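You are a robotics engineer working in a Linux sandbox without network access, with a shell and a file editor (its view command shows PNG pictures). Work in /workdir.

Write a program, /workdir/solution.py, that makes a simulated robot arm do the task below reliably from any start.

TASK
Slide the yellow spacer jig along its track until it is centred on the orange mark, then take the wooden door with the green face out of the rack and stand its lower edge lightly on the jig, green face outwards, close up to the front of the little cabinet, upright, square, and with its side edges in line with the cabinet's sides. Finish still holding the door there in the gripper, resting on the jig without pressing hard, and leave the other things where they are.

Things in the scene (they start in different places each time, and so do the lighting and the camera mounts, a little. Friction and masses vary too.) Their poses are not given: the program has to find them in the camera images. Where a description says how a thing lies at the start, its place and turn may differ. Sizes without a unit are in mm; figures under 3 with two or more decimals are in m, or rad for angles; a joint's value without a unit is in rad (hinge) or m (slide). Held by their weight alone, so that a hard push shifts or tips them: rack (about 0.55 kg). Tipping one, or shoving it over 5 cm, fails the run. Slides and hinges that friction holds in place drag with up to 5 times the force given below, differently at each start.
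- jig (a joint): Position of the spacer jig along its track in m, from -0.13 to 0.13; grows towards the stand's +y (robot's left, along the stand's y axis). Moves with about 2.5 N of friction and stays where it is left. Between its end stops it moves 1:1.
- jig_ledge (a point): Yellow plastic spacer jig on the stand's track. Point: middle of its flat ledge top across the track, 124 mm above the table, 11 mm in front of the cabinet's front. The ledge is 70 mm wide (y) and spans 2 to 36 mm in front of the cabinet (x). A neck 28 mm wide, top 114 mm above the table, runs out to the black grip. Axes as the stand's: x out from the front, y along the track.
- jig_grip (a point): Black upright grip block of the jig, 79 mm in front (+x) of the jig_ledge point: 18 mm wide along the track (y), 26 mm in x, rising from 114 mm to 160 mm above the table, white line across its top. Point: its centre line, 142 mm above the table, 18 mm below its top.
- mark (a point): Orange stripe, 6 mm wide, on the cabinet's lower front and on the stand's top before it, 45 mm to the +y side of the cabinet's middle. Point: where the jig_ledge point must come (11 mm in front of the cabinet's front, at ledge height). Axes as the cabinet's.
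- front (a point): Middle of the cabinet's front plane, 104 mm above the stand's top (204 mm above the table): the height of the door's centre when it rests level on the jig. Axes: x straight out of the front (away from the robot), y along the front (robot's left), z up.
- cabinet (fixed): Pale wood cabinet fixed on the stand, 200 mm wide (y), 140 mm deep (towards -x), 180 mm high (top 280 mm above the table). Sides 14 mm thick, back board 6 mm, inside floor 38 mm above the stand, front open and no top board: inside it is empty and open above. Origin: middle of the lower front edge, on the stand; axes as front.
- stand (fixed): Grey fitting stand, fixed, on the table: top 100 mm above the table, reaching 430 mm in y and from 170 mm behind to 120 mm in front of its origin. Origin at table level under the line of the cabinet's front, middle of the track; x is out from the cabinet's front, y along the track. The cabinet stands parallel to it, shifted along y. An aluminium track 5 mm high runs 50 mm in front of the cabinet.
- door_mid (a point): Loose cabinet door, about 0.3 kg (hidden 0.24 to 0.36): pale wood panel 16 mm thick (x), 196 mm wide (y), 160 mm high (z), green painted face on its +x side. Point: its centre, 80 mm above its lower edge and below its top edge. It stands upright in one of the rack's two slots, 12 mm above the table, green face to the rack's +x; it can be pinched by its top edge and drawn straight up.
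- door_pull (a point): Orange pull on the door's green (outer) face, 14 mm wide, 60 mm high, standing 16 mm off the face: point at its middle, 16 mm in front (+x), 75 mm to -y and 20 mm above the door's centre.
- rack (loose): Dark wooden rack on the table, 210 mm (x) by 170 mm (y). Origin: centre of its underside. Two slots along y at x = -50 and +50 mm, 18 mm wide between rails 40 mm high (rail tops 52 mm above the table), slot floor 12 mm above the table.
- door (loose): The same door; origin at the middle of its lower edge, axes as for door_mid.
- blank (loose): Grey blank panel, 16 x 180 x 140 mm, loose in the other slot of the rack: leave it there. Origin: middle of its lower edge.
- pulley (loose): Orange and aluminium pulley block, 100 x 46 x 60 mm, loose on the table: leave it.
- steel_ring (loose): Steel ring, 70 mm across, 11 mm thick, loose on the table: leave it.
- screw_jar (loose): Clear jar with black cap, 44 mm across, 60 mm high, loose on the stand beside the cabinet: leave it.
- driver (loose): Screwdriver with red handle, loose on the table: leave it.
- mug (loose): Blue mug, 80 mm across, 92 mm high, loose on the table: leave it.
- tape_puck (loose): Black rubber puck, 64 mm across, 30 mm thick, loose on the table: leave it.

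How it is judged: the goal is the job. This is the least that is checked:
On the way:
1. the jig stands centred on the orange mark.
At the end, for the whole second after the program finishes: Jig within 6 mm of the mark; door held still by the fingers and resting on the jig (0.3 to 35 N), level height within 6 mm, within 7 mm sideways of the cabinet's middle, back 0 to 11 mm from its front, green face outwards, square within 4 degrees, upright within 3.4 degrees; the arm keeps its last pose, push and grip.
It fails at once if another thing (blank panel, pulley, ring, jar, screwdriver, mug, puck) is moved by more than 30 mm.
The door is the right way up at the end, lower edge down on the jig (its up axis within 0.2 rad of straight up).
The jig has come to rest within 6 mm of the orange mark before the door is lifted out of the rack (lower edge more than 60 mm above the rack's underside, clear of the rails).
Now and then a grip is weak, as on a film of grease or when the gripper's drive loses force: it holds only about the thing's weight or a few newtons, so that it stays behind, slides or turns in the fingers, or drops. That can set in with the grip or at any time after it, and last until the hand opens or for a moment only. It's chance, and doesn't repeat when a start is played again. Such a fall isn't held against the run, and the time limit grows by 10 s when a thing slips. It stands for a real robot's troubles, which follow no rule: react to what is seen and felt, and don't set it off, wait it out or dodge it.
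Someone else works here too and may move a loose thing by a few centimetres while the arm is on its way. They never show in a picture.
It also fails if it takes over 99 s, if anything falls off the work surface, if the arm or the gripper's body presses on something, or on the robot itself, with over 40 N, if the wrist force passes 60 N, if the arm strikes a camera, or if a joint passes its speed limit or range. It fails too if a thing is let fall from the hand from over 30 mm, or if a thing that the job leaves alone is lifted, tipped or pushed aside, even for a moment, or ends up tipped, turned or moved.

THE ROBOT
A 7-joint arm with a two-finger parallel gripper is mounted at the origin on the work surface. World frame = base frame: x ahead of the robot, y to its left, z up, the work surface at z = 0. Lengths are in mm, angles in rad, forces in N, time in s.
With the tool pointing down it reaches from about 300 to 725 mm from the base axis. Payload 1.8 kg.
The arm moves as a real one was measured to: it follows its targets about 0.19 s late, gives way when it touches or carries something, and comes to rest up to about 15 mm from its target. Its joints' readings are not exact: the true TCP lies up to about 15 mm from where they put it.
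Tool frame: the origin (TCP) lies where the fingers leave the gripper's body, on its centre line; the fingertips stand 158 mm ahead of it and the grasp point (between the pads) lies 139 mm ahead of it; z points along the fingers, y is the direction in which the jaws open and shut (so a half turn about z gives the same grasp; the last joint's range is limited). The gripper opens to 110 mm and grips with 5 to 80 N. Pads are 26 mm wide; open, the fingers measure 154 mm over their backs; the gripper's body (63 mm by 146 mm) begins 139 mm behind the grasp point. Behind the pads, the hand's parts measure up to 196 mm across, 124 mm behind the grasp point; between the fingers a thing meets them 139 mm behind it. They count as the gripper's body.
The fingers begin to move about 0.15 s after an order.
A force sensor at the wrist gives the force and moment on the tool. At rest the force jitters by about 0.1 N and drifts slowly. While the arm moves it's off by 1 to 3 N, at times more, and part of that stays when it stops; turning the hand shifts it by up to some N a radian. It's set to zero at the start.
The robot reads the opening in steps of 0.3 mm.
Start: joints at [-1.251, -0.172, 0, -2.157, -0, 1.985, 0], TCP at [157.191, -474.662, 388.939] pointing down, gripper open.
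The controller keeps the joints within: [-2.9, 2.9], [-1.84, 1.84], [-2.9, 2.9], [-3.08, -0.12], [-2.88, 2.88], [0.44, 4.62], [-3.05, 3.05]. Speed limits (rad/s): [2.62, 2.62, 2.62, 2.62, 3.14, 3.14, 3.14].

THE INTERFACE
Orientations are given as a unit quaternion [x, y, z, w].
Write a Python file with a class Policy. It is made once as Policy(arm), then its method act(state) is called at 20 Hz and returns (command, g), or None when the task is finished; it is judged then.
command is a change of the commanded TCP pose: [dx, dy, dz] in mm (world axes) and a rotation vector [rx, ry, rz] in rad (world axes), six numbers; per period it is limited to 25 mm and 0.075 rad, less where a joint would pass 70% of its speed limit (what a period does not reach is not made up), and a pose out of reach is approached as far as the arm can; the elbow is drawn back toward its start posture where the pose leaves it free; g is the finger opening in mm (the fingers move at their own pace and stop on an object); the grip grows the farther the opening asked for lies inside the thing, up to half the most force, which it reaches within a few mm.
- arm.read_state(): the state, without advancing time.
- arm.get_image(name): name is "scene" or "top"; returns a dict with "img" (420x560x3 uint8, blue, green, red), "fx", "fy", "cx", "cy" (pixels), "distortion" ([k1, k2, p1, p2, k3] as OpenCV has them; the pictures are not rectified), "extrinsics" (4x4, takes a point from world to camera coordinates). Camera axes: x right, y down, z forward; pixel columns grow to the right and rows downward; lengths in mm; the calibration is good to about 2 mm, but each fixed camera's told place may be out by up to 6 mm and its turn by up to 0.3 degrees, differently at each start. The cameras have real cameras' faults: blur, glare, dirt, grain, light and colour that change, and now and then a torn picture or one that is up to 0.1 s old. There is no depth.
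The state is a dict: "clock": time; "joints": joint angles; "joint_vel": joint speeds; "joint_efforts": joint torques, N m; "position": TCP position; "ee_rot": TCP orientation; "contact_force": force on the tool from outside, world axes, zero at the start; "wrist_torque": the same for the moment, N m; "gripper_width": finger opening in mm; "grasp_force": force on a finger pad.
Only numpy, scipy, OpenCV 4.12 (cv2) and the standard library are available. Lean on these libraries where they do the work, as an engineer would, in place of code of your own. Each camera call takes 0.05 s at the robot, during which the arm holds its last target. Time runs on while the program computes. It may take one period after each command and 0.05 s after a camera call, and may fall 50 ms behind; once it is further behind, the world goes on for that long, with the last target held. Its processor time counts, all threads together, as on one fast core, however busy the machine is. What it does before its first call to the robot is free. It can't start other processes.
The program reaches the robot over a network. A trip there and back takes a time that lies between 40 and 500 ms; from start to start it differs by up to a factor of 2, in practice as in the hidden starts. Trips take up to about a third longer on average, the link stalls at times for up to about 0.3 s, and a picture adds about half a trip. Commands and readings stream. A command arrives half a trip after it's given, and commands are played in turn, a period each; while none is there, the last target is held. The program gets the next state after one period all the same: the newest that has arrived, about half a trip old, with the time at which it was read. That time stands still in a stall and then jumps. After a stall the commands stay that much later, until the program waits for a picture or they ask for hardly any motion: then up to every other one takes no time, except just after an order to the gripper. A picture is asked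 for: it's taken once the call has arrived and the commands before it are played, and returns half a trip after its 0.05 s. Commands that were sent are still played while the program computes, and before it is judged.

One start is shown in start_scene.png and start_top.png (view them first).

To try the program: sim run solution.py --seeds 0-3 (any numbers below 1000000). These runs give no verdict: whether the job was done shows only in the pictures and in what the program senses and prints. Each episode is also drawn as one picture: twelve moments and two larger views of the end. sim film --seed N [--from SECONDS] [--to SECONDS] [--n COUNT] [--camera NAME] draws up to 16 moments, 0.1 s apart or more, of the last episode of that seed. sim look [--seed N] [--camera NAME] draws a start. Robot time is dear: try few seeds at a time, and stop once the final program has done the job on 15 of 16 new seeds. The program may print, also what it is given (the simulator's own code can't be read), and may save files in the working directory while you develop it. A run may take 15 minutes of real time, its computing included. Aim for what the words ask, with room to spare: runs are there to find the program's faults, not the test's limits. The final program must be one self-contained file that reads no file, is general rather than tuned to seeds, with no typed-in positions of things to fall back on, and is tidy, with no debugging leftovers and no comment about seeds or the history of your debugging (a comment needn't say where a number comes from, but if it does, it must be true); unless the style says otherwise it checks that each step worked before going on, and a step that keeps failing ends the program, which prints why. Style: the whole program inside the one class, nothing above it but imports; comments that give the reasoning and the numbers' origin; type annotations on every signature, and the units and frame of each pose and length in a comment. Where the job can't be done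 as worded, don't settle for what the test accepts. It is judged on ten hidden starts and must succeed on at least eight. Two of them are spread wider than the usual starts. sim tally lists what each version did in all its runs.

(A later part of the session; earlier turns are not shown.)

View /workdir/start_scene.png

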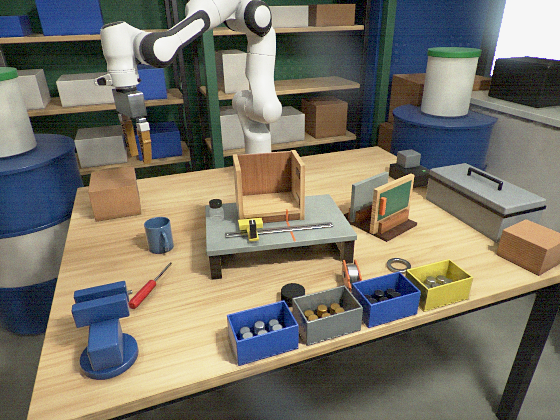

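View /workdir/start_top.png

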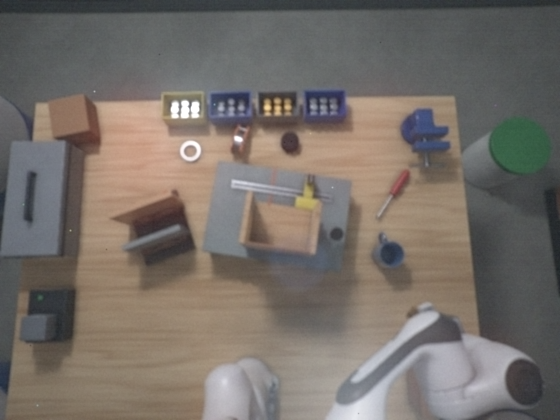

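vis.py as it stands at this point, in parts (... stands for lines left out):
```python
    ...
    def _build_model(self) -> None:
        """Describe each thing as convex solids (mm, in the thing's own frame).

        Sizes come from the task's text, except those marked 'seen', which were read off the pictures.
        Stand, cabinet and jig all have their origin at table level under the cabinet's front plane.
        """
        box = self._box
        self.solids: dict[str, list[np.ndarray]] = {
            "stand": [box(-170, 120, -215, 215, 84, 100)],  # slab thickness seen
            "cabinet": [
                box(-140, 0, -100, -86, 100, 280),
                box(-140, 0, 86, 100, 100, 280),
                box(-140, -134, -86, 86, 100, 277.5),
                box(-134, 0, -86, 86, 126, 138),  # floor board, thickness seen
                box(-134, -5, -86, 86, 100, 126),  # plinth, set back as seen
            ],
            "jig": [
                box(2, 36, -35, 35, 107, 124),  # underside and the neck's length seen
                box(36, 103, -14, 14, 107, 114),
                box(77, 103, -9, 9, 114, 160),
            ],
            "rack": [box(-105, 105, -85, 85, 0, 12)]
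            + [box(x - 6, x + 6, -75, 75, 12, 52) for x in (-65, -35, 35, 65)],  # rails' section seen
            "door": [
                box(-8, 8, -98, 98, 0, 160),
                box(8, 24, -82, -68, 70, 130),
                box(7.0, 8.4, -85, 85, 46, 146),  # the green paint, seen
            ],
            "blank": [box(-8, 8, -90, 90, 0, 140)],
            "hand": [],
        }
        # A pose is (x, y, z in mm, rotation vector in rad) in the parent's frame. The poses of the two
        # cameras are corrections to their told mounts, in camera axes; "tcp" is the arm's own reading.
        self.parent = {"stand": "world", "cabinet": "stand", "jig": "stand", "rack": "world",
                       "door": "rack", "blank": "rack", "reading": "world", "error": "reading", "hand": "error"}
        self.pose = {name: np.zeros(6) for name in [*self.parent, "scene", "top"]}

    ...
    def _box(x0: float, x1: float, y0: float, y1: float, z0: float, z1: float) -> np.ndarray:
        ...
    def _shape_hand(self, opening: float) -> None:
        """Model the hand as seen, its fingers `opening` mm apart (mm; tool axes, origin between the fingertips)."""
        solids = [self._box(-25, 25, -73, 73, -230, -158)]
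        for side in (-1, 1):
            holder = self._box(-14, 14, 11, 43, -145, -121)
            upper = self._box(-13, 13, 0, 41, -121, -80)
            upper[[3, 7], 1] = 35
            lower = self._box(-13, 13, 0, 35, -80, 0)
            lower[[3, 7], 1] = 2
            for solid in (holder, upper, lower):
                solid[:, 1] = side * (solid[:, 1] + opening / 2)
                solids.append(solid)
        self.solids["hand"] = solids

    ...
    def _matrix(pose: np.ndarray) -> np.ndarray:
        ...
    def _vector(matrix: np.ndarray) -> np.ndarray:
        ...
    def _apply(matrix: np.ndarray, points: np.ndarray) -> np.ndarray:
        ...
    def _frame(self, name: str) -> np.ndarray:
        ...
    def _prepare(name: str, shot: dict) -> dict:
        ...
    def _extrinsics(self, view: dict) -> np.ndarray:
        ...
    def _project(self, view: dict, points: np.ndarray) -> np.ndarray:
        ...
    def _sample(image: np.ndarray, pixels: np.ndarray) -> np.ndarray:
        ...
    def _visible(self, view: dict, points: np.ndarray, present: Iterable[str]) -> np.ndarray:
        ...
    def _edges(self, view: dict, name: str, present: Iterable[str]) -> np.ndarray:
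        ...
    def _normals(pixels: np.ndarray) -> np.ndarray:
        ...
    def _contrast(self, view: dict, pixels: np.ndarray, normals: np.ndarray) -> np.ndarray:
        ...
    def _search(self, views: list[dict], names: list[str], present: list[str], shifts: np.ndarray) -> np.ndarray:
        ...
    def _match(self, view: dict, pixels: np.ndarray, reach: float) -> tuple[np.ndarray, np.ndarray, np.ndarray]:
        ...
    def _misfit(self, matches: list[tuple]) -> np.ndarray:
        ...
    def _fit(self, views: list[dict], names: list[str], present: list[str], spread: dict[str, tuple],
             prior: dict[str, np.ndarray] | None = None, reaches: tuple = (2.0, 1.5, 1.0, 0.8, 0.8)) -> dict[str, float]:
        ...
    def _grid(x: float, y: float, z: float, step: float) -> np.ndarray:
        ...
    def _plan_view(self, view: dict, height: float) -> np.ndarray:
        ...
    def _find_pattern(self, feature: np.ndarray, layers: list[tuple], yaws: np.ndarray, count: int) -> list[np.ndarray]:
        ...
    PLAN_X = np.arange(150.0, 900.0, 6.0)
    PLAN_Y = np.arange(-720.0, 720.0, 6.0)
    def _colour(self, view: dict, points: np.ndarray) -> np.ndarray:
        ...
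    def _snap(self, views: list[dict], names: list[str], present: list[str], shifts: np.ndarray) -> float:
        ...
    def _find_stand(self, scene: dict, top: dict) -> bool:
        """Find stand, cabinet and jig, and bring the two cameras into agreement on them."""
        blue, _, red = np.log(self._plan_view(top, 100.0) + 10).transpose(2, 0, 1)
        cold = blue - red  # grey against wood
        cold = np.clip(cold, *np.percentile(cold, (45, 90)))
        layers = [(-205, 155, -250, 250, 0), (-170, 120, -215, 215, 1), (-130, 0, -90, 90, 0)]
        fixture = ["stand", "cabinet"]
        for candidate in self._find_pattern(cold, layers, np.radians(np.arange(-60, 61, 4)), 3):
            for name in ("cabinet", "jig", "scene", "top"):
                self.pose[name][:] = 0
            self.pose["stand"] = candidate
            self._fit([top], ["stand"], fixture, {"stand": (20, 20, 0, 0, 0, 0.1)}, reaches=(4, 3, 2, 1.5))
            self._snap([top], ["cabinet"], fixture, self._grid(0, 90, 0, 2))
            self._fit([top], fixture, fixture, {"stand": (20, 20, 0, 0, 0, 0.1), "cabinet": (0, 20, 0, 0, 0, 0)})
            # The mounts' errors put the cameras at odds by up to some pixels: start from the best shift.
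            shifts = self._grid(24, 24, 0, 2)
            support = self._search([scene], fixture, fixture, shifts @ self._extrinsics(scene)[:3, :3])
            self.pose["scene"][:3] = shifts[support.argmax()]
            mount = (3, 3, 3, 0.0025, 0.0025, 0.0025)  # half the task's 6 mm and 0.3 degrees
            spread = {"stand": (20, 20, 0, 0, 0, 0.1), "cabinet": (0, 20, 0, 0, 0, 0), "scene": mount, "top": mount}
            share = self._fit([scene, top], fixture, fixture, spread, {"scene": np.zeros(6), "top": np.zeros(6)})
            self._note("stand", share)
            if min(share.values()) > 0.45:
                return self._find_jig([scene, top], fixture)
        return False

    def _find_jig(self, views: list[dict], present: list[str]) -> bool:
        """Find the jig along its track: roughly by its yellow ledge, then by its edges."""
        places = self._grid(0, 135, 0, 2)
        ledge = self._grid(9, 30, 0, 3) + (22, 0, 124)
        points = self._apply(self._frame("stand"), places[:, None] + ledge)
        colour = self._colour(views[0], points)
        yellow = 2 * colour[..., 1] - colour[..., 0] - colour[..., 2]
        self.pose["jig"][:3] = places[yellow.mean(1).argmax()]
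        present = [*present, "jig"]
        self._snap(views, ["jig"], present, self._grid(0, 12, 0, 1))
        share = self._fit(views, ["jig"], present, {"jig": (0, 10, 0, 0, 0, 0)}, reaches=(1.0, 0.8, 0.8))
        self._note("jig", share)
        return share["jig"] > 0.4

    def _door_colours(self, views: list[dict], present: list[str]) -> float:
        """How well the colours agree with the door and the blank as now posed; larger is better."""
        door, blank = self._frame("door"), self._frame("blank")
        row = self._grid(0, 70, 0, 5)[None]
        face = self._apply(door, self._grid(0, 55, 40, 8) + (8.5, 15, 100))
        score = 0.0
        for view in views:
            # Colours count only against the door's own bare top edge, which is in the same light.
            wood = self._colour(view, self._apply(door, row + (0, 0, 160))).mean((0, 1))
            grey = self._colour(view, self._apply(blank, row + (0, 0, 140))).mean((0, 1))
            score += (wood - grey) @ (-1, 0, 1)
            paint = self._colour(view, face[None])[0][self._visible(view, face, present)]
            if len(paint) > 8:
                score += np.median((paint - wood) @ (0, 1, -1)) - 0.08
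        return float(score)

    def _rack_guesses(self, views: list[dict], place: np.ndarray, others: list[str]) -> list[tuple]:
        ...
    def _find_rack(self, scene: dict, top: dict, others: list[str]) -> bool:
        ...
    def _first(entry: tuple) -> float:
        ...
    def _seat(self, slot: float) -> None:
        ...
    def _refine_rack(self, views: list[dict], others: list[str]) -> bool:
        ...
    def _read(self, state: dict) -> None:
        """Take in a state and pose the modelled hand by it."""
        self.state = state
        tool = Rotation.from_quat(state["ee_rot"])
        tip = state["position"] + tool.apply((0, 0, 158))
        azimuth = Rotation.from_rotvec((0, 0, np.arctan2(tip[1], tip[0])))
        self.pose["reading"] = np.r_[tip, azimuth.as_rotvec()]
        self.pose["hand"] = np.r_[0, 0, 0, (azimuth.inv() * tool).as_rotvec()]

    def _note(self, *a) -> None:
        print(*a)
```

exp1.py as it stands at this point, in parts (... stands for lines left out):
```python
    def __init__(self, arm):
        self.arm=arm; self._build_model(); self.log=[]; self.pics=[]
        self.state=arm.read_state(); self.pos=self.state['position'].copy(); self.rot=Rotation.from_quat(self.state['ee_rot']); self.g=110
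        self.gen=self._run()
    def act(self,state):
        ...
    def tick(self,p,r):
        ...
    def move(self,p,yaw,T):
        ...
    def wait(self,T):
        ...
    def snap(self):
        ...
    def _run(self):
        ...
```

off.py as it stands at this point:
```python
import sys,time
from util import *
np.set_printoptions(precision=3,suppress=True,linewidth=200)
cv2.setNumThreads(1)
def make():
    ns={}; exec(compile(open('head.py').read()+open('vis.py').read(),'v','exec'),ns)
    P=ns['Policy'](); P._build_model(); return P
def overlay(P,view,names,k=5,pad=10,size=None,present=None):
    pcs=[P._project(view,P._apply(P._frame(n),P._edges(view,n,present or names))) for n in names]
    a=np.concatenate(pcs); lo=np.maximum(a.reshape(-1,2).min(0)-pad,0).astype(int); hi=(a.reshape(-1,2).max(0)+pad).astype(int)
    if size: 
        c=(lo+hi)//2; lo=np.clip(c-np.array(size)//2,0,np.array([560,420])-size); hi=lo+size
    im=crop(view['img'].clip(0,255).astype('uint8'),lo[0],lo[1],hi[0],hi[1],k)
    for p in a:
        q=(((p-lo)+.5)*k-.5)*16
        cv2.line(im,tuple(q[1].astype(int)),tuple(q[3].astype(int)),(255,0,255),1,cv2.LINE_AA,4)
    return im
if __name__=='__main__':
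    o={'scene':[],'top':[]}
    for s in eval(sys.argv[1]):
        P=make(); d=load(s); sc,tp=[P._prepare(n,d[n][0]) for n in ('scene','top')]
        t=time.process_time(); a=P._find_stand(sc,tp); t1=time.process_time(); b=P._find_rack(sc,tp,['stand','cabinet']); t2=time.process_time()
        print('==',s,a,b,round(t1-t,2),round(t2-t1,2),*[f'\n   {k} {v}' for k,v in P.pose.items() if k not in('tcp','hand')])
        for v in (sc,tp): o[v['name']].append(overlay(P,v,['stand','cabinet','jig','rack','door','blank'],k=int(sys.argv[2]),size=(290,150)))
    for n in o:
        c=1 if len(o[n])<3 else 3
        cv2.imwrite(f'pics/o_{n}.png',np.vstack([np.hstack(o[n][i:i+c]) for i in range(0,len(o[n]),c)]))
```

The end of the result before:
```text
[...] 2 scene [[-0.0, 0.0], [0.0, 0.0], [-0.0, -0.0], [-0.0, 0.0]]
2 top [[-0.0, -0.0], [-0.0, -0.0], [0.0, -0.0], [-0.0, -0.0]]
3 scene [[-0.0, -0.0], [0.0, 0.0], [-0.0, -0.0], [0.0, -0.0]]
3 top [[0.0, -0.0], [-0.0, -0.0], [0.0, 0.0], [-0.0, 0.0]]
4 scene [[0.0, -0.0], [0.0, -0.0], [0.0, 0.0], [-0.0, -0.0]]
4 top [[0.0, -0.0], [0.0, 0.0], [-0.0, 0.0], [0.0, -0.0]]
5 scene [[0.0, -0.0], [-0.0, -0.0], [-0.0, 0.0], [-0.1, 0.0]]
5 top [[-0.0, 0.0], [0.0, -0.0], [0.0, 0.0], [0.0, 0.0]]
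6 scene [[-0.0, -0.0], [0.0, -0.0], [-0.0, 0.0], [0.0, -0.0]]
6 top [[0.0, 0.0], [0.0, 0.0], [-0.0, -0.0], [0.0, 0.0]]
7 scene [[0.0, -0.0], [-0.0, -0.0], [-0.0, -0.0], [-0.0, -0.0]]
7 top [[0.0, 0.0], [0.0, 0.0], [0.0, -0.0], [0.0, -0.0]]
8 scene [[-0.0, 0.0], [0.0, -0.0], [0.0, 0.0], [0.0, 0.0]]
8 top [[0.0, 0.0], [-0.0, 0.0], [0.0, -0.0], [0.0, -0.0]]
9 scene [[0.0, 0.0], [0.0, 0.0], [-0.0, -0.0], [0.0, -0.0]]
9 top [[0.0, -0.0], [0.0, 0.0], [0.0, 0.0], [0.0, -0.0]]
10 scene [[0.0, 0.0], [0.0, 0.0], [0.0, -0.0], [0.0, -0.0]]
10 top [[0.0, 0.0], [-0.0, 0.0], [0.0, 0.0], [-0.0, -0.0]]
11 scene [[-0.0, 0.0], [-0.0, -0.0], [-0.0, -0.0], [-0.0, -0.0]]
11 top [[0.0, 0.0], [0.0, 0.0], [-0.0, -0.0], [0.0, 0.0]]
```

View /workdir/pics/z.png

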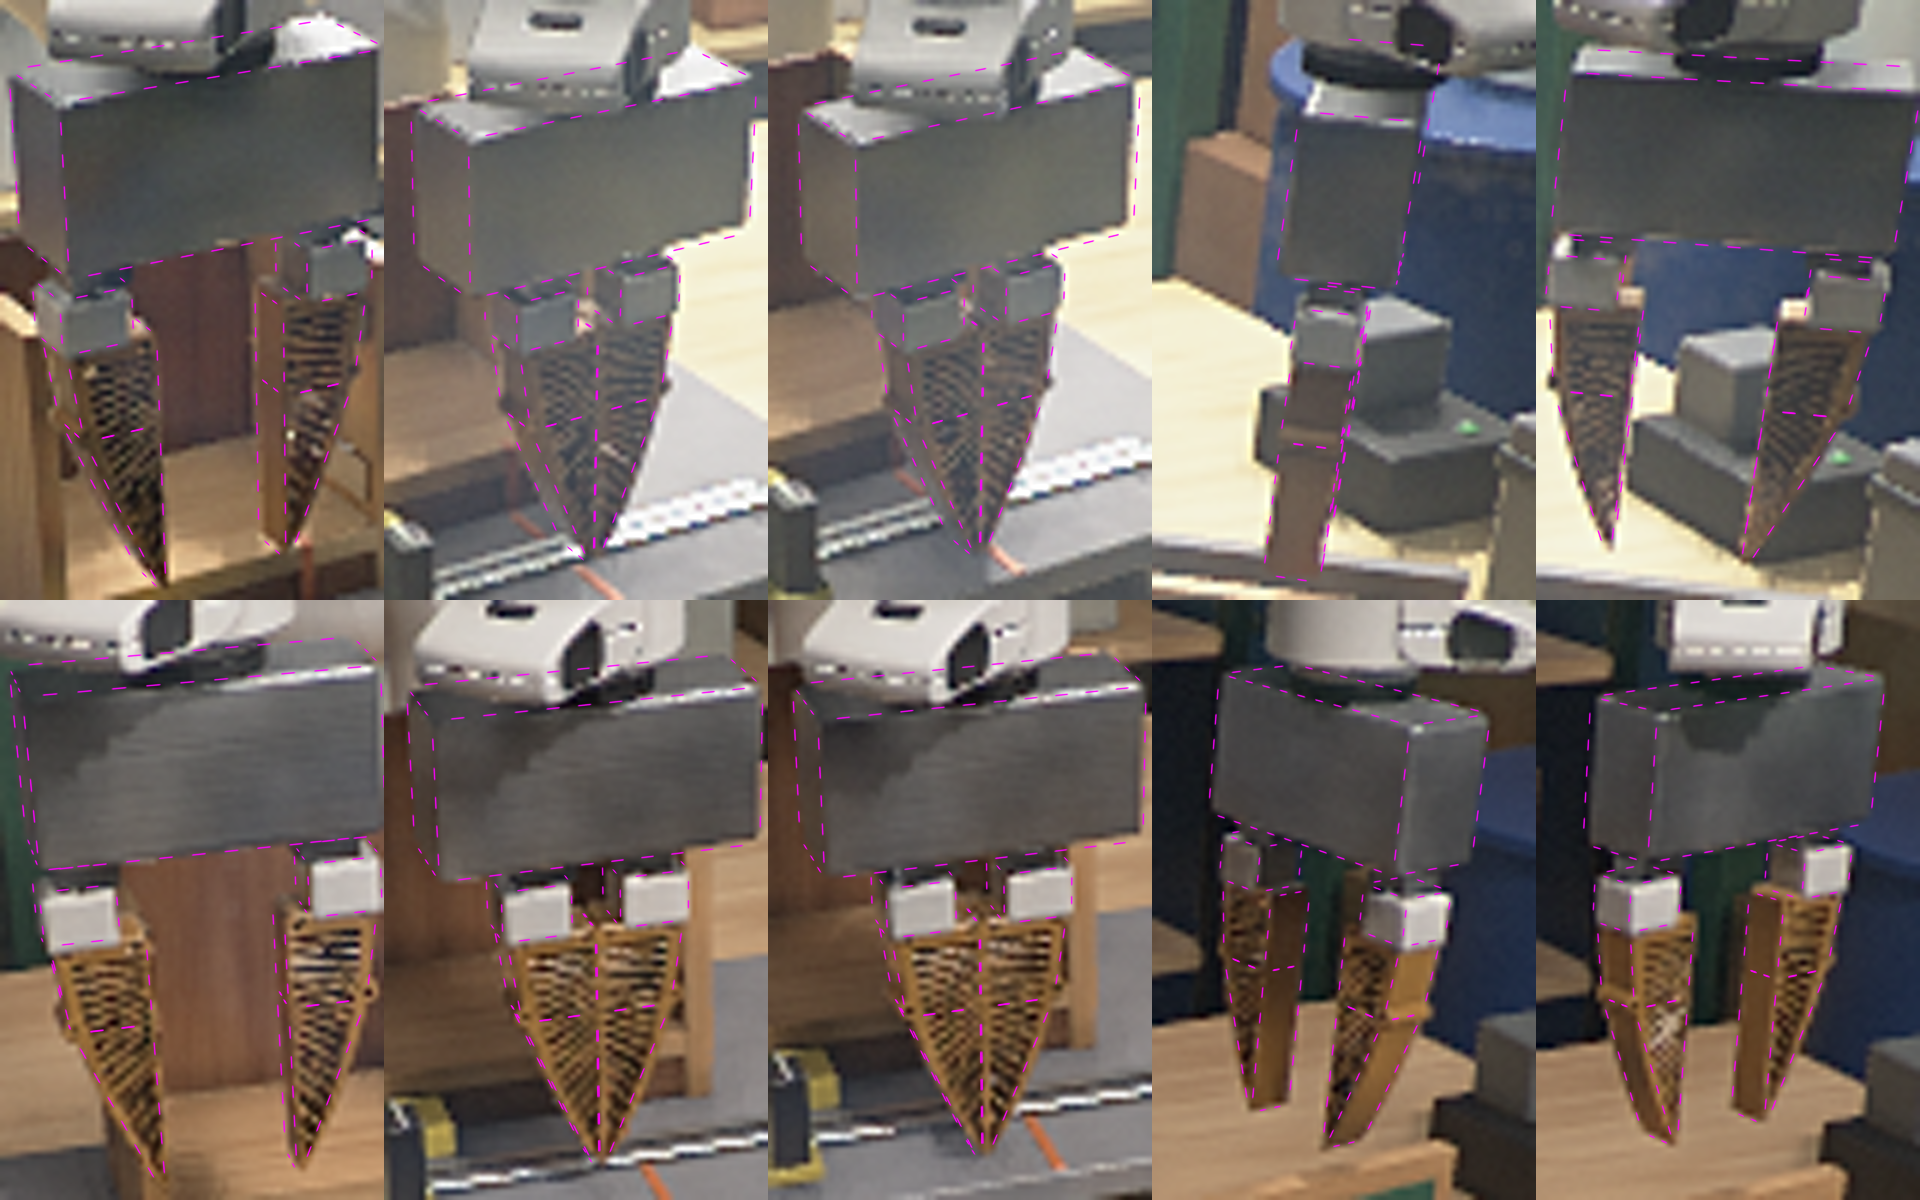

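```bash
cd /workdir; python3 - <<'E'
s=open('vis.py').read()
s=s.replace("self._box(-25, 25, -73, 73, -230, -158)","self._box(-24.5, 24.5, -72, 72, -230, -159)").replace("self._box(-14, 14, 11, 43, -145, -121)","self._box(-14, 14, 12.5, 42, -145, -120)")
s=s.replace("0, 41, -121, -80)","0, 41, -120, -80)").replace("upper[[3, 7], 1] = 35","upper[[3, 7], 1] = 36").replace("0, 35, -80, 0)","0, 36, -80, 0)")
s=s.replace('"hand": "error"}','"hand": "error",\n                       "grip": "hand"}')
s=s.replace('''        present = [*present, "jig"]
        self._snap(views''','''        return self._refine_jig(views, present)

    def _refine_jig(self, views: list[dict], others: list[str]) -> bool:
        """Fit the jig's place on its track, starting within 12 mm of it."""
        present = [*others, "jig"]
        self._snap(views''')
s=s.replace("                score += np.median((paint - wood) @ (0, 1, -1)) - 0.08","                score += np.median((paint - wood) @ (0, 1, -1)) - 0.08\n                self._note('paint', view['name'], len(paint), np.median(paint - wood, 0))")
s=s[:s.index("    def _note(")]
s+='''    def _see_hand(self, view: dict, others: list[str], reach: float) -> bool:
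        """Fit the error of the arm's reading to the hand in a picture; its level part may be `reach` mm off.

        One camera fixes only two of the three coordinates, so the height found by touch is kept.
        """
        self._shape_hand(self.state["gripper_width"])
        present = [*others, "hand"]
        before = self.pose["error"].copy()
        shifts = self._grid(reach, reach, 0, 2)
        support = self._search([view], ["hand"], present, shifts @ self._frame("reading")[:3, :3].T)
        self.pose["error"][:3] += shifts[support.argmax()]
        spread = {"error": (reach, reach, 0, 0.004, 0.004, 0.004)}
        share = self._fit([view], ["hand"], present, spread, {"error": np.r_[before[:3], 0, 0, 0]})
        self._note("hand", share, self.pose["error"])
        if share["hand"] < 0.5:
            self.pose["error"] = before
        return share["hand"] >= 0.5

    def _follow_rack(self, view: dict, others: list[str]) -> bool:
        """Fit the rack anew in one picture, allowing that someone has moved it by some centimetres."""
        group = ["rack", "door", "blank"]
        start = self.pose["rack"].copy()
        present = others + group
        if self._search([view], group, present, self._grid(12, 12, 0, 4)).max() < 0.85 * self.rack_support:
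            trials = []
            for turn in np.arange(-0.3, 0.31, 0.1):
                self.pose["rack"] = start + (0, 0, 0, 0, 0, turn)
                trials.append((self._snap([view], group, present, self._grid(70, 70, 0, 5)), self.pose["rack"]))
            self.pose["rack"] = max(trials, key=self._first)[1]
            self._note("rack searched", [round(t[0], 2) for t in trials], self.rack_support)
        else:
            self._snap([view], group, present, self._grid(12, 12, 0, 2))
        # The panels move with the rack, so their places in it stay as both cameras saw them.
        share = self._fit([view], group, present, {"rack": (20, 20, 0, 0, 0, 0.1)})
        self._note("follow", share, self.pose["rack"] - start)
        return min(share.values()) > 0.4 and sum(share.values()) / 3 > 0.55

    def _see_held_door(self, view: dict, others: list[str]) -> bool:
        """Fit the door between the fingers: it can have slid or turned, but only in the plane of the pads."""
        self._shape_hand(self.state["gripper_width"])
        present = [*others, "hand", "door"]
        before = {name: self.pose[name].copy() for name in ("door", "error")}
        spread = {"door": (0.5, 20, 20, 0.1, 0.008, 0.004), "error": (3, 3, 0.7, 0.004, 0.004, 0.004)}
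        for turns, shifts in (((0.0,), self._grid(0, 10, 10, 2)),
                              (np.arange(-0.72, 0.73, 0.08), self._grid(0, 40, 72, 4))):
            trials = []
            for turn in turns:
                self.pose["door"] = self._vector(self._matrix(np.array([0, 0, 0, turn, 0, 0])) @ self._matrix(before["door"]))
                trials.append((self._snap([view], ["door"], present, shifts), self.pose["door"]))
            self.pose["door"] = max(trials, key=self._first)[1]
            prior = {"door": self.pose["door"] * (0, 1, 1, 1, 0, 0), "error": np.r_[before["error"][:3], 0, 0, 0]}
            share = self._fit([view], ["door", "hand"], present, spread, prior)
            self._note("held", share, self.pose["door"], self.pose["error"])
            if share["door"] > 0.6:
                return True
            self.pose.update({name: pose.copy() for name, pose in before.items()})
        return False

'''
open('vis.py','w').write(s)
E
cat > task.py <<'E'
    Steps = Generator[tuple[np.ndarray, float], None, Any]  # a routine that yields one (command, g) a period

    PERIOD = 0.05  # s
    FINGER = 158.0  # mm from the TCP to the fingertips, along the tool's z
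    CLEAR = 315.0  # mm, world z: fingertips at this height pass over the cabinet's top (280)
    PINCH = 60.0  # mm that the fingertips reach down the door: above its centre of mass, so it hangs stably
    GAP = 4.0  # mm from the door's back to the cabinet's front at the end
    FIXTURE = ["stand", "cabinet", "jig"]
    PANELS = ["rack", "door", "blank"]

    def __init__(self, arm: Any) -> None:
        self.arm = arm
        self._build_model()
        self._read(arm.read_state())
        self.target = self._frame("hand")  # commanded pose of the fingertips (4x4, mm, world)
        self.trim = np.zeros(6)  # added to a goal to make up for friction and sag (mm, rad; world axes)
        self.opening = 110.0  # mm, ordered
        self.delay = 0.6  # s from a command until its effect is read; measured with the first pictures
        self.rack_support = 0.0
        self.steps = self._run()

    def act(self, state: dict) -> tuple[np.ndarray, float] | None:
        """Give the next command, or None when the job is done or can't be done."""
        self._read(state)
        try:
            return next(self.steps, None)
        except RuntimeError as reason:
            print(f"Giving up at {self.state['clock']:.1f} s: {reason}")
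            return None

    # ------------------------------------------------------------------ the job

    def _run(self) -> Steps:
        """The whole job."""
        self._survey()
        yield from self._calibrate()
        yield from self._set_jig()
        for _ in range(4):
            if (yield from self._take_door()) and (yield from self._carry_door()) and (yield from self._stand_door()):
                print(f"Done at {self.state['clock']:.1f} s.")
                return
            yield from self._start_over()
        raise RuntimeError("the door keeps slipping from the fingers")

    def _survey(self) -> None:
        """Find everything while the arm is still out of the way."""
        for _ in range(4):
            scene = self._picture("scene")
            asked = self.state["clock"]
            top = self._picture("top")
            # A picture takes a trip and a half; the arm's answer to a command takes a trip and its own lag.
            self.delay = float(np.clip((self.state["clock"] - asked) / 1.5 + 0.25, 0.4, 0.85))
            if self._find_stand(scene, top) and self._find_rack(scene, top, self.FIXTURE):
                # With all the things in one fit, the cameras agree at the rack as well as at the stand.
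                level, slide = (20, 20, 0, 0, 0, 0.1), (0, 20, 0, 0, 0, 0)
                spread = {"stand": level, "rack": level, "cabinet": slide, "jig": slide, "door": slide,
                          "blank": slide, "scene": self.MOUNT, "top": self.MOUNT}
                things = self.FIXTURE + self.PANELS
                self._fit([scene, top], things, things, spread, {"scene": np.zeros(6), "top": np.zeros(6)}, (1.0, 0.8))
                self.rack_support = self._search([scene], self.PANELS, things, np.zeros((1, 3)))[0]
                self._note("survey", self.delay, *[f"{k} {self.pose[k]}" for k in things])
                return
        raise RuntimeError("the stand, the jig or the rack can't be found in the pictures")

    def _calibrate(self) -> Steps:
        """Measure the error of the arm's reading: its height by touching the stand, the rest by sight."""
        # A bare spot between the track and the stand's front edge, 75 mm from the jig.
        beside = self.pose["jig"][1] - np.copysign(75, self.pose["jig"][1])
        spot = self._tool_pose("stand", (96, beside, 127))
        self.opening = 0.0
        yield from self._travel(spot)
        yield from self._rest()
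        if not (yield from self._touch(np.array([0, 0, -1.0]), 55, 12, 3.0)):
            raise RuntimeError("the stand's top isn't felt where it was seen")
        self.pose["error"][2] = 100 - self._frame("hand")[2, 3]
        self._note("touched", self.pose["error"][2])
        self.opening = 56.0
        yield from self._glide(self._tool_pose("stand", (96, beside, 185)), 200)
        yield from self._glide(self._tool_pose("jig", (90, 0, 185)), 200)
        for _ in range(4):
            if self._see_hand((yield from self._look()), self.FIXTURE, 24):
                return
        raise RuntimeError("the hand can't be found in the pictures")

    def _set_jig(self) -> Steps:
        """Pinch the jig's grip, slide it to the mark and let go; repeat until a picture shows it there."""
        mark = self.pose["cabinet"][1] + 45  # mm, stand's y
        track = self._frame("stand")[:3, 1]
        for _ in range(4):
            # Fingertips 30 mm down the grip block, which leaves them 16 mm above the jig's neck.
            yield from self._glide(self._tool_pose("jig", (90, 0, 180)), 200)
            yield from self._glide(self._tool_pose("jig", (90, 0, 130)), 50)
            yield from self._settle(self._tool_pose("jig", (90, 0, 130)), 4.0)
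            if (yield from self._close(18)):
                aim = mark  # where the hand has to go; pictures of the jig itself correct it
                for _ in range(3):
                    goal = self._tool_pose("stand", (90, aim, 130))
                    yield from self._glide(goal, 55)
                    yield from self._settle(goal, 1.2, track)
                    self.pose["jig"][1] = mark
                    self._shape_hand(self.state["gripper_width"])
                    if not self._refine_jig([self._picture("scene")], ["stand", "cabinet", "hand"]):
                        break
                    miss = mark - self.pose["jig"][1]
                    self._note("jig miss", miss, self.state["contact_force"], self.state["gripper_width"])
                    if abs(miss) < 1.5 or self.state["gripper_width"] > 22:
                        break
                    aim = self._local("stand", "hand")[1] + miss
            yield from self._release(56.0)
            yield from self._glide(self._lifted(215 - self._frame("hand")[2, 3]), 150)
            self._shape_hand(56.0)
            for _ in range(3):
                if self._find_jig([(yield from self._look())], ["stand", "cabinet", "hand"]):
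                    break
            else:
                raise RuntimeError("the jig is lost from sight")
            self._note("jig left at", self.pose["jig"][1] - mark)
            if abs(self.pose["jig"][1] - mark) < 3:
                return
        raise RuntimeError("the jig doesn't come to rest on the mark")

    def _door_grasp(self, height: float) -> np.ndarray:
        """Hand pose (4x4, world) over the door's middle, fingertips `height` mm above its top edge."""
        door = self._frame("door")
        yaw = np.arctan2(door[1, 0], door[0, 0])
        top = self._apply(door, np.array([0, 0, 160.0]))
        # Of the two like grasps, take the one that turns the last joint least, here and at the cabinet.
        end = self._frame("cabinet")
        options = []
        for turn in (np.pi / 2, -np.pi / 2):
            pose = self._tool_pose("world", top + (0, 0, height), yaw + turn)
            twists = self._twist(pose), self._twist(self._tool_pose("world", end[:3, 3], self.pose["stand"][5] + turn))
            options.append((np.abs(twists).max(), pose))
        return min(options, key=self._first)[1]

    def _locate_door(self) -> Generator[tuple[np.ndarray, float], None, bool]:
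        """With the hand at the rack, look again at both: the rack is loose and may have been moved."""
        for _ in range(2):
            view = yield from self._look()
            before = self.pose["rack"].copy()
            self._shape_hand(self.state["gripper_width"])
            if self._follow_rack(view, [*self.FIXTURE, "hand"]):
                self._see_hand(view, self.FIXTURE + self.PANELS, 8)
                return True
            self.pose["rack"] = before
        return False

    def _take_door(self) -> Steps:
        """Pinch the door and raise it a little in its slot. True if it came along with the fingers."""
        self.opening = 64.0
        yield from self._travel(self._door_grasp(30))
        for _ in range(4):
            # Go down only after a picture that shows the fingers astride the door.
            if not (yield from self._locate_door()):
                return False
            if np.linalg.norm(self._off(self._door_grasp(30))[:2]) < 12:
                break
            yield from self._glide(self._door_grasp(30), 120)
        else:
            return False
        # Slowly, until the fingertips are past the top edge: a contact is felt only after the delay.
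        yield from self._glide(self._door_grasp(16), 60)
        if not (yield from self._glide(self._door_grasp(-14), 28, limit=7)):
            return False
        yield from self._glide(self._door_grasp(-self.PINCH), 60)
        if not (yield from self._locate_door()):
            return False
        yield from self._settle(self._door_grasp(-self.PINCH), 1.5)
        if not (yield from self._close(16)):
            return False
        # From here on the door hangs on the hand. "grip" has the door's axes and lies between the fingertips.
        door, hand = self._frame("door"), self._frame("hand")
        side = np.sign(door[:3, 0] @ hand[:3, 1])
        grip = np.eye(4)
        grip[:3, :3] = [[0, side, 0], [side, 0, 0], [0, 0, -1]]
        self.pose["grip"] = self._vector(grip)
        self.seated = self.pose["door"].copy()
        self.pose["door"] = self._vector(np.linalg.inv(self._frame("grip")) @ door) * (0, 1, 1, 1, 0, 0)
        self.parent["door"] = "grip"
        taken = self.pose["door"].copy()
        self._note("taken", taken, self.state["contact_force"])
        yield from self._shift(np.array([0, 0, 28.0]), 35)
        for _ in range(2):
            if self._see_held_door((yield from self._look()), [*self.FIXTURE, "rack", "blank"]):
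                if self._holds(16) and np.abs((self.pose["door"] - taken) / (9, 7, 7, 0.05, 9, 9)).max() < 1:
                    return True
                break
        yield from self._shift(np.array([0, 0, -28.0]), 35)
        return False

    def _start_over(self) -> Steps:
        """Let go, get out of the cameras' way and find the rack and the door again."""
        yield from self._release(64.0)
        yield from self._travel(self._tool_pose("cabinet", (-70, -120, self.CLEAR)))
        for _ in range(3):
            scene, top = (yield from self._look()), self._picture("top")
            if self._find_rack(scene, top, self.FIXTURE):
                self.rack_support = self._search([scene], self.PANELS, self.FIXTURE + self.PANELS, np.zeros((1, 3)))[0]
                return
        raise RuntimeError("the door no longer stands in the rack")

    def _holding_door_at(self, gap: float, side: float, rise: float) -> np.ndarray:
        """Hand pose (4x4, world) that holds the door upright and square before the cabinet.

        The door's back is `gap` from the front, its middle `side` to the cabinet's +y and its lower edge
        `rise` above the jig's ledge (all mm).
        """
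        door = self._frame("cabinet") @ self._matrix(np.array([gap + 8, side, 124 + rise, 0, 0, 0]))
        return door @ np.linalg.inv(self._frame("door")) @ self._frame("hand")

    def _carry_door(self) -> Steps:
        """Draw the door out and bring it before the cabinet. True if it is still in the fingers."""
        # The lower edge travels 190 mm up: over the blank (152) and the jig's grip (160).
        rise = 66.0
        yield from self._shift(np.array([0, 0, 26.0]), 40)
        yield from self._shift(np.array([0, 0, 124 + rise - 66]), 130)
        self.trim[:] = 0
        # It comes in from the rack's side, so that it has finished turning before it nears the cabinet.
        side = np.copysign(225, self._local("cabinet", "rack")[1])
        for goal in (self._holding_door_at(36, side, rise), self._holding_door_at(28, 0, rise)):
            if not self._holds(16):
                return False
            yield from self._glide(goal, 160)
        return self._holds(16)

    def _check_door(self) -> Steps:
        """Update the held door's pose from a picture. False if it has left the fingers."""
        for _ in range(3):
            if not self._holds(16):
                return False
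            if self._see_held_door((yield from self._look()), self.FIXTURE):
                self._note("door in cabinet frame", self._local("cabinet", "door") - (8, 0, 124, 0, 0, 0))
                return True
        raise RuntimeError("the door in the fingers can't be made out in the pictures")

    def _stand_door(self) -> Steps:
        """Line the door up by sight, feel for the cabinet's front, then lower it until the jig bears it."""
        out, down = self._frame("cabinet")[:3, 0], np.array([0, 0, -1.0])
        for _ in range(3):
            if not (yield from self._check_door()):
                return False
            yield from self._glide(self._holding_door_at(14, 0, 10), 80)
            yield from self._settle(self._holding_door_at(14, 0, 10), 2.0)
            if not (yield from self._check_door()):
                return False
            yield from self._settle(self._holding_door_at(10, 0, 8), 1.5)
            # The camera looks nearly along this direction and judges it worst, so the gap is felt.
            if not (yield from self._touch(-out, 30, 7, 1.8)):
                raise RuntimeError("the cabinet's front isn't felt where it was seen")
            contact = self._local("cabinet", "door")[0] - 8
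            self._note("front felt at", contact, self._local("cabinet", "door"))
            yield from self._shift(out * 7 * self.delay, 40)
            goal = self._holding_door_at(contact + self.GAP, 0, 6)
            yield from self._settle(goal, 1.2)
            self._note("before lowering", self._local("cabinet", "door") - (8 + contact, 0, 124, 0, 0, 0))
            free = self.force()
            if (yield from self._touch(down, 25, 3.5, 1.3)):
                yield from self._rest()
                felt = self._local("cabinet", "door") - (8 + contact, 0, 124, 0, 0, 0)
                if not (yield from self._check_door()):
                    return False
                seen = self._local("cabinet", "door") - (8, 0, 124, 0, 0, 0)
                load = (self.force() - free)[2]
                self._note("final", felt, seen, load)
                if 1 < felt[0] < 8 and 1 < load < 12 and np.abs(seen[1:] / (3.5, 4, 0.03, 0.035, 0.04)).max() < 1:
                    return True
            yield from self._shift(np.array([0, 0, 14.0]) + 6 * out, 40)
        raise RuntimeError("the door doesn't come to rest in line with the cabinet")

    # ------------------------------------------------------------------ moving and feeling

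    def _tool_pose(self, frame: str, point: Iterable[float], yaw: float = 0.0) -> np.ndarray:
        """Hand pose (4x4, world) pointing down, fingertips at `point` (mm) and x axis at `yaw` (rad) in `frame`."""
        return self._frame(frame) @ self._matrix(np.r_[point, 0, 0, yaw]) @ np.diag([1.0, -1, -1, 1])

    def _lifted(self, rise: float) -> np.ndarray:
        """The hand's present pose (4x4, world), `rise` mm higher."""
        return self._matrix(np.array([0, 0, rise, 0, 0, 0])) @ self._frame("hand")

    def _local(self, frame: str, name: str) -> np.ndarray:
        """Pose (mm, rotation vector in rad) of the thing `name` in `frame`."""
        return self._vector(np.linalg.inv(self._frame(frame)) @ self._frame(name))

    @staticmethod
    def _difference(a: np.ndarray, b: np.ndarray) -> np.ndarray:
        """Shift (mm) and turn (rad) in world axes that take pose b to pose a (both 4x4, world)."""
        return np.r_[a[:3, 3] - b[:3, 3], Rotation.from_matrix(a[:3, :3] @ b[:3, :3].T).as_rotvec()]

    def _moved(self, pose: np.ndarray, change: np.ndarray) -> np.ndarray:
        """A pose (4x4, world) shifted (mm) and turned about its own origin (rad), in world axes."""
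        result = self._matrix(change)
        result[:3, :3] = result[:3, :3] @ pose[:3, :3]
        result[:3, 3] += pose[:3, 3]
        return result

    def _off(self, goal: np.ndarray) -> np.ndarray:
        """What the hand still lacks (mm, rad; world axes) of a pose (4x4, world)."""
        return self._difference(goal, self._frame("hand"))

    @staticmethod
    def _twist(pose: np.ndarray) -> float:
        """Yaw (rad) of a hand pose (4x4, world) from its bearing: minus the last joint's angle, near enough."""
        return float(np.angle(complex(*pose[:2, 0]) / complex(*pose[:2, 3])))

    def _error_at(self, goal: np.ndarray) -> np.ndarray:
        """The reading's error (mm, rad; world axes) at a pose (4x4, world): it swings round with the base joint."""
        bearing = Rotation.from_rotvec((0, 0, np.arctan2(goal[1, 3], goal[0, 3])))
        return bearing.apply(self.pose["error"].reshape(2, 3)).ravel()

    def _command(self, target: np.ndarray) -> tuple[np.ndarray, float]:
        """The command that takes the target to a fingertip pose (4x4, world)."""
        change = self._difference(target, self.target)
        change[:3] -= self.FINGER * (target[:3, 2] - self.target[:3, 2])
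        self.target = target
        return change, self.opening

    def _wait(self, seconds: float) -> Steps:
        """Hold the target."""
        for _ in range(int(np.ceil(seconds / self.PERIOD))):
            yield self._command(self.target)

    def _rest(self) -> Steps:
        """Hold the target until the readings show that the arm has come to rest (2 s more at most)."""
        yield from self._wait(self.delay)
        for _ in range(40):
            (then, tip, _), (now, last, _) = self.recent[0], self.recent[-1]
            if np.linalg.norm(last - tip) < 2.5 * (now - then):  # mm/s
                return
            yield self._command(self.target)

    def _sweep(self, end: np.ndarray, speed: float, limit: float = np.inf) -> Steps:
        """Move the target smoothly to `end` (4x4, world) at a mean `speed` (mm/s).

        Returns False, having gone back to the start, if the force changes by more than `limit` N.
        """
        start, free = self.target, self.force()
        # The turn about the vertical goes the way that keeps the last joint inside its range.
        bearing = np.angle(complex(*end[:2, 3]) / complex(*start[:2, 3]))
        yaw = np.array([0, 0, 0, 0, 0, self._twist(end) - self._twist(start) + bearing])
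        change = self._difference(self._moved(end, -yaw), start)
        length, angle = np.linalg.norm(change[:3]), abs(yaw[5]) + np.linalg.norm(change[3:])
        # No faster than 0.7 rad/s, and no more than 1 m/s^2 (a smoothstep peaks at 6 length / time^2).
        count = int(max(length / speed, angle / 0.7, np.sqrt(6 * length / 1000)) / self.PERIOD) + 1
        for i in range(1, count + 1):
            if np.linalg.norm(self.force() - free) > limit:
                yield from self._sweep(start, 150)
                return False
            share = (i / count) ** 2 * (3 - 2 * i / count)
            yield self._command(self._moved(self._moved(start, share * change), share * yaw))
        return True

    def _glide(self, goal: np.ndarray, speed: float, limit: float = np.inf) -> Steps:
        """Send the hand to its true pose `goal` (4x4, world) in a straight line; otherwise as _sweep."""
        return (yield from self._sweep(self._moved(goal, self.trim - self._error_at(goal)), speed, limit))

    def _shift(self, shift: np.ndarray, speed: float) -> Steps:
        """Move the target by `shift` (mm, world) at a mean `speed` (mm/s)."""
        yield from self._sweep(self._moved(self.target, np.r_[shift, 0, 0, 0]), speed)

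    def _travel(self, goal: np.ndarray) -> Steps:
        """Take the empty hand to `goal` (4x4, world): up, over everything, and down."""
        yield from self._shift(np.array([0, 0, max(self.CLEAR - self.target[2, 3], 0)]), 220)
        self.trim[:] = 0
        yield from self._glide(self._moved(goal, np.array([0, 0, self.CLEAR - goal[2, 3], 0, 0, 0])), 280)
        yield from self._glide(goal, 160)

    def _settle(self, goal: np.ndarray, tolerance: float, axis: np.ndarray | None = None) -> Steps:
        """Trim the target until the hand rests within `tolerance` mm (and about as many half degrees) of `goal`.

        Joint friction stops the arm some millimetres short. With an `axis` (world), only that direction
        is trimmed, since the others are fixed by what the hand holds.
        """
        for _ in range(4):
            yield from self._rest()
            off = self._off(goal)
            if axis is not None:
                off = np.r_[axis * (axis @ off[:3]), 0, 0, 0]
            self._note("  settle", off)
            if np.linalg.norm(off[:3]) < tolerance and np.linalg.norm(off[3:]) < 0.008 * tolerance:
                break
            yield from self._sweep(self._moved(self.target, off), 60)
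        else:
            yield from self._rest()
        self.trim = self._difference(self.target, goal) + self._error_at(goal)

    def force(self) -> np.ndarray:
        """Force on the tool (N, world axes), averaged over the last readings."""
        return np.mean([force for _, _, force in self.recent[-3:]], axis=0)

    def _touch(self, direction: np.ndarray, reach: float, speed: float, threshold: float) -> Steps:
        """Creep along `direction` (world) at `speed` mm/s. True once `threshold` N resist within `reach` mm."""
        free = self.force()
        step = np.r_[direction * speed * self.PERIOD, 0, 0, 0]
        for _ in range(int(reach / (speed * self.PERIOD))):
            if (free - self.force()) @ direction > threshold:
                return True
            yield self._command(self._moved(self.target, step))
        return False

    def _holds(self, width: float) -> bool:
        """Whether the fingers are shut on a thing `width` mm thick."""
        return abs(self.state["gripper_width"] - width) < 5

    def _close(self, width: float) -> Steps:
        """Shut the fingers. True if they press firmly on a thing `width` mm thick."""
        # The last millimetres go slowly, so that the thing is eased to the middle rather than struck.
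        for self.opening in [*np.arange(width + 20, width - 4, -2.0), 0.0]:
            yield self._command(self.target)
        yield from self._wait(self.delay + 0.15)
        self._note("closed", self.state["gripper_width"], self.state["grasp_force"], self.force())
        return self._holds(width) and self.state["grasp_force"] > 15

    def _release(self, opening: float) -> Steps:
        """Take the spring out of the arm, then open the fingers to `opening` mm."""
        self.trim[:] = 0
        yield from self._glide(self._frame("hand"), 60)
        self.opening = opening
        yield from self._wait(0.5)

    def _picture(self, name: str) -> dict:
        """Take a picture, and the state that goes with it."""
        view = self._prepare(name, self.arm.get_image(name))
        self._read(self.arm.read_state())
        return view

    def _look(self) -> Steps:
        """A scene picture with the arm at rest."""
        yield from self._rest()
        return self._picture("scene")

E
python3 - <<'E'
s=open('vis.py').read()
s=s.replace('''        self.pose["hand"] = np.r_[0, 0, 0, (azimuth.inv() * tool).as_rotvec()]
''','''        self.pose["hand"] = np.r_[0, 0, 0, (azimuth.inv() * tool).as_rotvec()]
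        if not self.recent or state["clock"] > self.recent[-1][0]:  # a stalled link repeats its last state
            self.recent = [*self.recent[-4:], (state["clock"], tip, np.array(state["contact_force"]))]
''')
s=s.replace('''            mount = (3, 3, 3, 0.0025, 0.0025, 0.0025)  # half the task's 6 mm and 0.3 degrees\n''','').replace('"scene": mount, "top": mount','"scene": self.MOUNT, "top": self.MOUNT')
s=s.replace("    PLAN_X =","    MOUNT = (3, 3, 3, 0.0025, 0.0025, 0.0025)  # half the task's 6 mm and 0.3 degrees\n    PLAN_X =")
open('vis.py','w').write(s)
s=open('task.py').read()
s=s.replace("        self._build_model()\n","        self._build_model()\n        self.recent: list[tuple] = []  # the last (time in s, fingertips in mm, force in N), world frame\n")
open('task.py','w').write(s)
E
cat > dbg.py <<'E'

_Base = Policy
class Policy(_Base):
    def __init__(self, arm):
        np.set_printoptions(precision=3, suppress=True, linewidth=200)
        self.log=[]; self.pics=[]; self.lines=[]
        super().__init__(arm)
    def _note(self, *a):
        if a[0] in ('paint',): return
        a=[{k:round(v,2) for k,v in x.items()} if isinstance(x,dict) else round(float(x),2) if isinstance(x,float) else x for x in a]
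        self.lines.append(' '.join(['%.1f'%self.state['clock']]+[str(x) for x in a]))
    def _flush(self):
        if self.pics and 'after' not in self.pics[-1]:
            self.pics[-1]['after']=({k:v.copy() for k,v in self.pose.items()},dict(self.parent))
    def _picture(self, name):
        self._flush()
        v=super()._picture(name)
        self.pics.append(dict(name=name,shot={k:(v[k].astype('uint8') if k=='img' else v[k]) for k in ('img','fx','fy','cx','cy','distortion','extrinsics')},state=self.state,before=({k:v.copy() for k,v in self.pose.items()},dict(self.parent))))
        return v
    def act(self, state):
        import pickle,traceback
        try: r=super().act(state)
        except Exception: traceback.print_exc(); print(traceback.format_exc()); r=None
        self._flush()
        self.log.append(dict(state,target=self.target.copy(),g=self.opening,tip=self.pose['reading'][:3].copy()))
        if r is None or (state['clock']>97 and len(self.log)%20==0):
            k=int(abs(self.pics[0]['shot']['extrinsics'][0,3])*1000)
            pickle.dump((self.log,self.pics,self.lines),open(f'data/r{k}.pkl','wb'))
            if not getattr(self,'said',0): print('saved',k); self.said=1
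        return r
E
cat > go.sh <<'E'
#!/bin/bash
cat head.py task.py vis.py dbg.py > dev.py
sim run dev.py --seeds $1 > log 2>&1
python3 - <<'P'
import re,os,pickle
t=open('log').read(); print(t)
for blk in re.split(r'(?m)^(?=seed \d+:)',t):
    m=re.match(r'seed (\d+):.*?saved (\d+)',blk,re.S)
    if m:
        os.replace(f'data/r{m[2]}.pkl',f'data/run{m[1]}.pkl'); open(f'data/run{m[1]}.txt','w').write('\n'.join(pickle.load(open(f'data/run{m[1]}.pkl','rb'))[2])+'\n')
P
E
chmod +x go.sh
sed -i "s|open('head.py').read()+open('vis.py').read()|open('head.py').read()+open('task.py').read()+open('vis.py').read()|; s|P=ns\['Policy'\](); P._build_model(); return P|P=object.__new__(ns['Policy']); P._build_model(); P.recent=[]; P._note=print; return P|" off.py
python3 off.py "range(12)" 2 | grep -E "^(==|paint|col)" | head -70; ./go.sh 1; cat data/run1.txt
```

```text
paint scene 65 [-0.881 -0.882 -1.095]
paint top 143 [-0.477 -0.487 -0.476]
paint scene 143 [0.44  0.27  0.403]
paint top 143 [-0.262 -0.247 -0.217]
colours [0.74, -0.46, -0.36, 0.65]
== 0 True True 0.19 0.44 
paint scene 65 [-0.349 -0.473 -0.438]
paint top 143 [-0.364 -0.363 -0.325]
paint scene 143 [-0.816 -0.897 -1.097]
paint top 143 [-0.146 -0.169 -0.145]
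colours [-0.34, 0.66, 0.44, -0.07]
== 1 True True 0.17 0.44 
paint scene 103 [ 0.122 -0.054 -0.082]
paint scene 143 [-1.038 -0.973 -1.009]
paint top 143 [-1.161 -1.037 -0.94 ]
paint top 143 [-0.782 -0.668 -0.599]
colours [-0.07, 0.52, 0.37, -0.2]
== 2 True True 0.17 0.45 
paint scene 78 [-0.721 -0.678 -0.938]
paint scene 143 [0.589 0.385 0.519]
paint top 143 [-0.803 -0.743 -0.644]
paint top 143 [-0.912 -0.82  -0.736]
colours [0.63, -0.35, -0.31, 0.29]
== 3 True True 0.17 0.45 
paint scene 143 [-0.75  -0.781 -0.938]
paint scene 136 [-0.477 -0.58  -0.638]
paint top 143 [-0.086 -0.192 -0.247]
paint top 143 [-0.273 -0.215 -0.177]
colours [0.92, -0.35, -0.35, 0.73]
== 4 True True 0.17 0.45 
paint scene 78 [-0.286 -0.412 -0.244]
paint scene 143 [-1.384 -1.033 -1.129]
paint top 143 [-0.41  -0.423 -0.403]
paint top 143 [-0.249 -0.234 -0.205]
colours [-0.27, 0.32, 0.21, -0.25]
== 5 True True 0.18 0.44 
paint scene 78 [-0.502 -0.586 -0.507]
paint scene 143 [-0.663 -0.77  -0.943]
paint top 143 [-0.273 -0.246 -0.212]
paint top 143 [-0.164 -0.121 -0.061]
colours [-0.22, 0.66, 0.46, -0.27]
== 6 True True 0.17 0.45 
paint scene 103 [-0.465 -0.571 -1.09 ]
paint scene 143 [0.436 0.248 0.302]
paint top 143 [-0.681 -0.652 -0.624]
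paint top 143 [-0.783 -0.68  -0.581]
colours [1.31, -0.38, -0.35, 0.69]
== 7 True True 0.18 0.44 
paint scene 111 [-0.902 -0.957 -1.449]
paint scene 143 [0.239 0.245 0.373]
paint top 143 [-0.435 -0.375 -0.313]
paint top 143 [-0.269 -0.216 -0.158]
colours [1.29, -0.79, -0.72, 0.72]
== 8 True True 0.17 0.44 
paint scene 78 [-1.183 -0.978 -0.678]
paint scene 143 [-1.248 -1.074 -1.205]
paint top 143 [-0.382 -0.364 -0.307]
paint top 143 [-0.298 -0.246 -0.172]
colours [-0.67, 0.53, 0.33, -0.56]
== 9 True True 0.17 0.43 
paint scene 65 [-0.361 -0.325 -0.211]
paint top 143 [-0.32  -0.322 -0.279]
paint scene 143 [-1.034 -0.958 -1.098]
paint top 143 [-0.123 -0.149 -0.134]
paint top 13 [-0.199 -0.15  -0.062]
colours [-0.43, 0.52, 0.37, -0.33]
== 10 True True 0.17 0.44 
paint scene 65 [-0.784 -0.819 -0.612]
paint top 26 [-0.161 -0.179 -0.155]
paint scene 143 [-1.007 -0.963 -1.294]
seed 1: ran (74.62 s, 1.09 s of it while the program computed)
  peaks (forces smoothed over 0.04 s; joint_speed as a share of its limit): {'wrist_N': 7.41, 'joint_speed': 0.38}
  printed:
    Done at 73.1 s.
    saved 72321
seed 1 drawn, picture: /workdir/pics/film_15_1.png
1 run

0.9 stand {'stand': 0.85, 'cabinet': 0.85}
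0.9 jig {'jig': 0.81}
0.9 rack try [612. 252.   0.] [612.   258.     0.     0.     0.    -0.79] -50 0.45
0.9 rack try [612. 252.   0.] [612.   258.     0.     0.     0.    -0.79] 50 0.7
0.9 rack try [612. 252.   0.] [606.   258.     0.     0.     0.    -0.65] -50 0.47
0.9 rack try [612. 252.   0.] [606.   258.     0.     0.     0.    -0.65] 50 0.69
0.9 colours [-0.34, 0.66, 0.44, -0.07]
0.9 rack {'rack': 0.7, 'door': 0.84, 'blank': 0.65}
0.9 survey 0.63 stand [ 517.472 -125.189    0.       0.       0.       0.162] cabinet [ 0.    -5.276  0.     0.     0.     0.   ] jig [  0.    -66.064   0.      0.      0.      0.   ] rack [606.486 257.131   0.      0.      0.     -0.692] door [50.033  0.587 12.     0.     0.002 -0.001] blank [-49.885  -5.848  12.      0.      0.013  -0.   ]
11.0 touched -3.79
14.0 hand {'hand': 0.78} [-4.085  7.602 -3.793  0.003  0.     0.   ]
16.1   settle [ 2.843  1.296  0.146  0.011 -0.018  0.012]
17.6 closed 15.78 39.99 [ 0.352  0.91  -0.538]
20.3   settle [-1.893 11.592  0.     0.     0.     0.   ]
21.4   settle [ 0.203 -1.242 -0.     0.     0.     0.   ]
22.2   settle [ 0.196 -1.199 -0.     0.     0.     0.   ]
22.9   settle [ 0.186 -1.138 -0.     0.     0.     0.   ]
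23.4 jig {'jig': 0.77}
23.4 jig miss -5.66 [-1.149 -0.273  2.231] 16.05
24.3   settle [ 0.887 -5.431 -0.     0.     0.     0.   ]
25.1   settle [ 0.857 -5.247 -0.     0.     0.     0.   ]
26.1   settle [ 0.673 -4.123 -0.     0.     0.     0.   ]
27.1   settle [ 0.241 -1.473 -0.     0.     0.     0.   ]
28.4 jig {'jig': 0.66}
28.4 jig miss -1.78 [ 0.57   5.383 -0.661] 16.05
29.2   settle [ 0.189 -1.158 -0.     0.     0.     0.   ]
29.7 jig {'jig': 0.71}
29.7 jig miss 0.2 [ 0.646  5.521 -0.8  ] 16.05
32.7 jig {'jig': 0.79}
32.7 jig left at 0.17
37.5 follow {'rack': 0.7, 'door': 0.99, 'blank': 0.52} [-0.245  0.462  0.     0.     0.    -0.003]
37.5 hand {'hand': 0.75} [-3.986  9.833 -3.793 -0.001  0.001  0.001]
41.2 follow {'rack': 0.67, 'door': 0.98, 'blank': 0.53} [-0.125  0.035  0.     0.     0.     0.001]
41.2 hand {'hand': 0.82} [-3.968  9.28  -3.793 -0.001  0.002  0.001]
41.9   settle [ 0.783  4.357  1.175  0.016 -0.011  0.013]
42.9   settle [-2.71  -0.345  0.9    0.001 -0.     0.   ]
43.9   settle [-1.805 -1.336  2.429 -0.001 -0.001 -0.001]
44.9   settle [-0.45  -0.165 -0.176 -0.     0.    -0.   ]
46.3 closed 14.14 39.9 [-0.12   1.809  0.046]
46.3 taken [  -0.      -0.799 -100.014   -0.004    0.       0.   ] [-0.088  1.771  0.021]
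48.4 held {'door': 0.9, 'hand': 0.83} [ -0.05   -0.173 -99.326  -0.005   0.001  -0.   ] [-5.203 10.347 -3.869  0.     0.002  0.001]
54.5 held {'door': 0.87, 'hand': 0.79} [ -0.04    4.272 -98.902   0.026   0.002   0.001] [-7.441  8.493 -3.725  0.     0.001  0.001]
54.5 door in cabinet frame [16.375  2.666 57.624  0.021  0.019 -0.012]
56.1   settle [ 1.292 -4.488  9.12  -0.02  -0.026  0.008]
57.5   settle [-1.372 -0.425 -0.305 -0.003 -0.001  0.002]
58.8 held {'door': 0.86, 'hand': 0.72} [ -0.041   4.376 -99.209   0.024   0.001   0.001] [-8.193  8.04  -3.84   0.001  0.001  0.001]
58.8 door in cabinet frame [14.582  0.513  9.895  0.002 -0.001 -0.002]
59.4   settle [-4.402 -1.072 -1.887 -0.002  0.     0.002]
60.5   settle [-0.416 -0.032  0.224 -0.    -0.001  0.003]
63.0 front felt at 0.77 [  8.773  -0.02  132.242  -0.002  -0.006  -0.009]
63.9   settle [ 4.332  0.544 -2.36   0.002  0.012  0.008]
64.8   settle [ 4.147 -0.335 -2.174  0.002  0.011  0.004]
65.8   settle [ 3.309 -0.716  3.402  0.001  0.002 -0.002]
66.9   settle [-1.768  0.595 -0.377  0.002  0.006 -0.002]
67.8 before lowering [ 3.862 -0.131  5.898 -0.     0.     0.002]
73.1 held {'door': 0.78, 'hand': 0.85} [  0.014   3.216 -99.343   0.021   0.003  -0.001] [-8.352  7.774 -3.756  0.     0.001 -0.001]
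73.1 door in cabinet frame [ 2.502 -0.868  0.133  0.001  0.011 -0.001]
73.1 final [1.903 0.527 0.16  0.004 0.01  0.001] [ 2.502 -0.868  0.133  0.001  0.011 -0.001] 2.09
```

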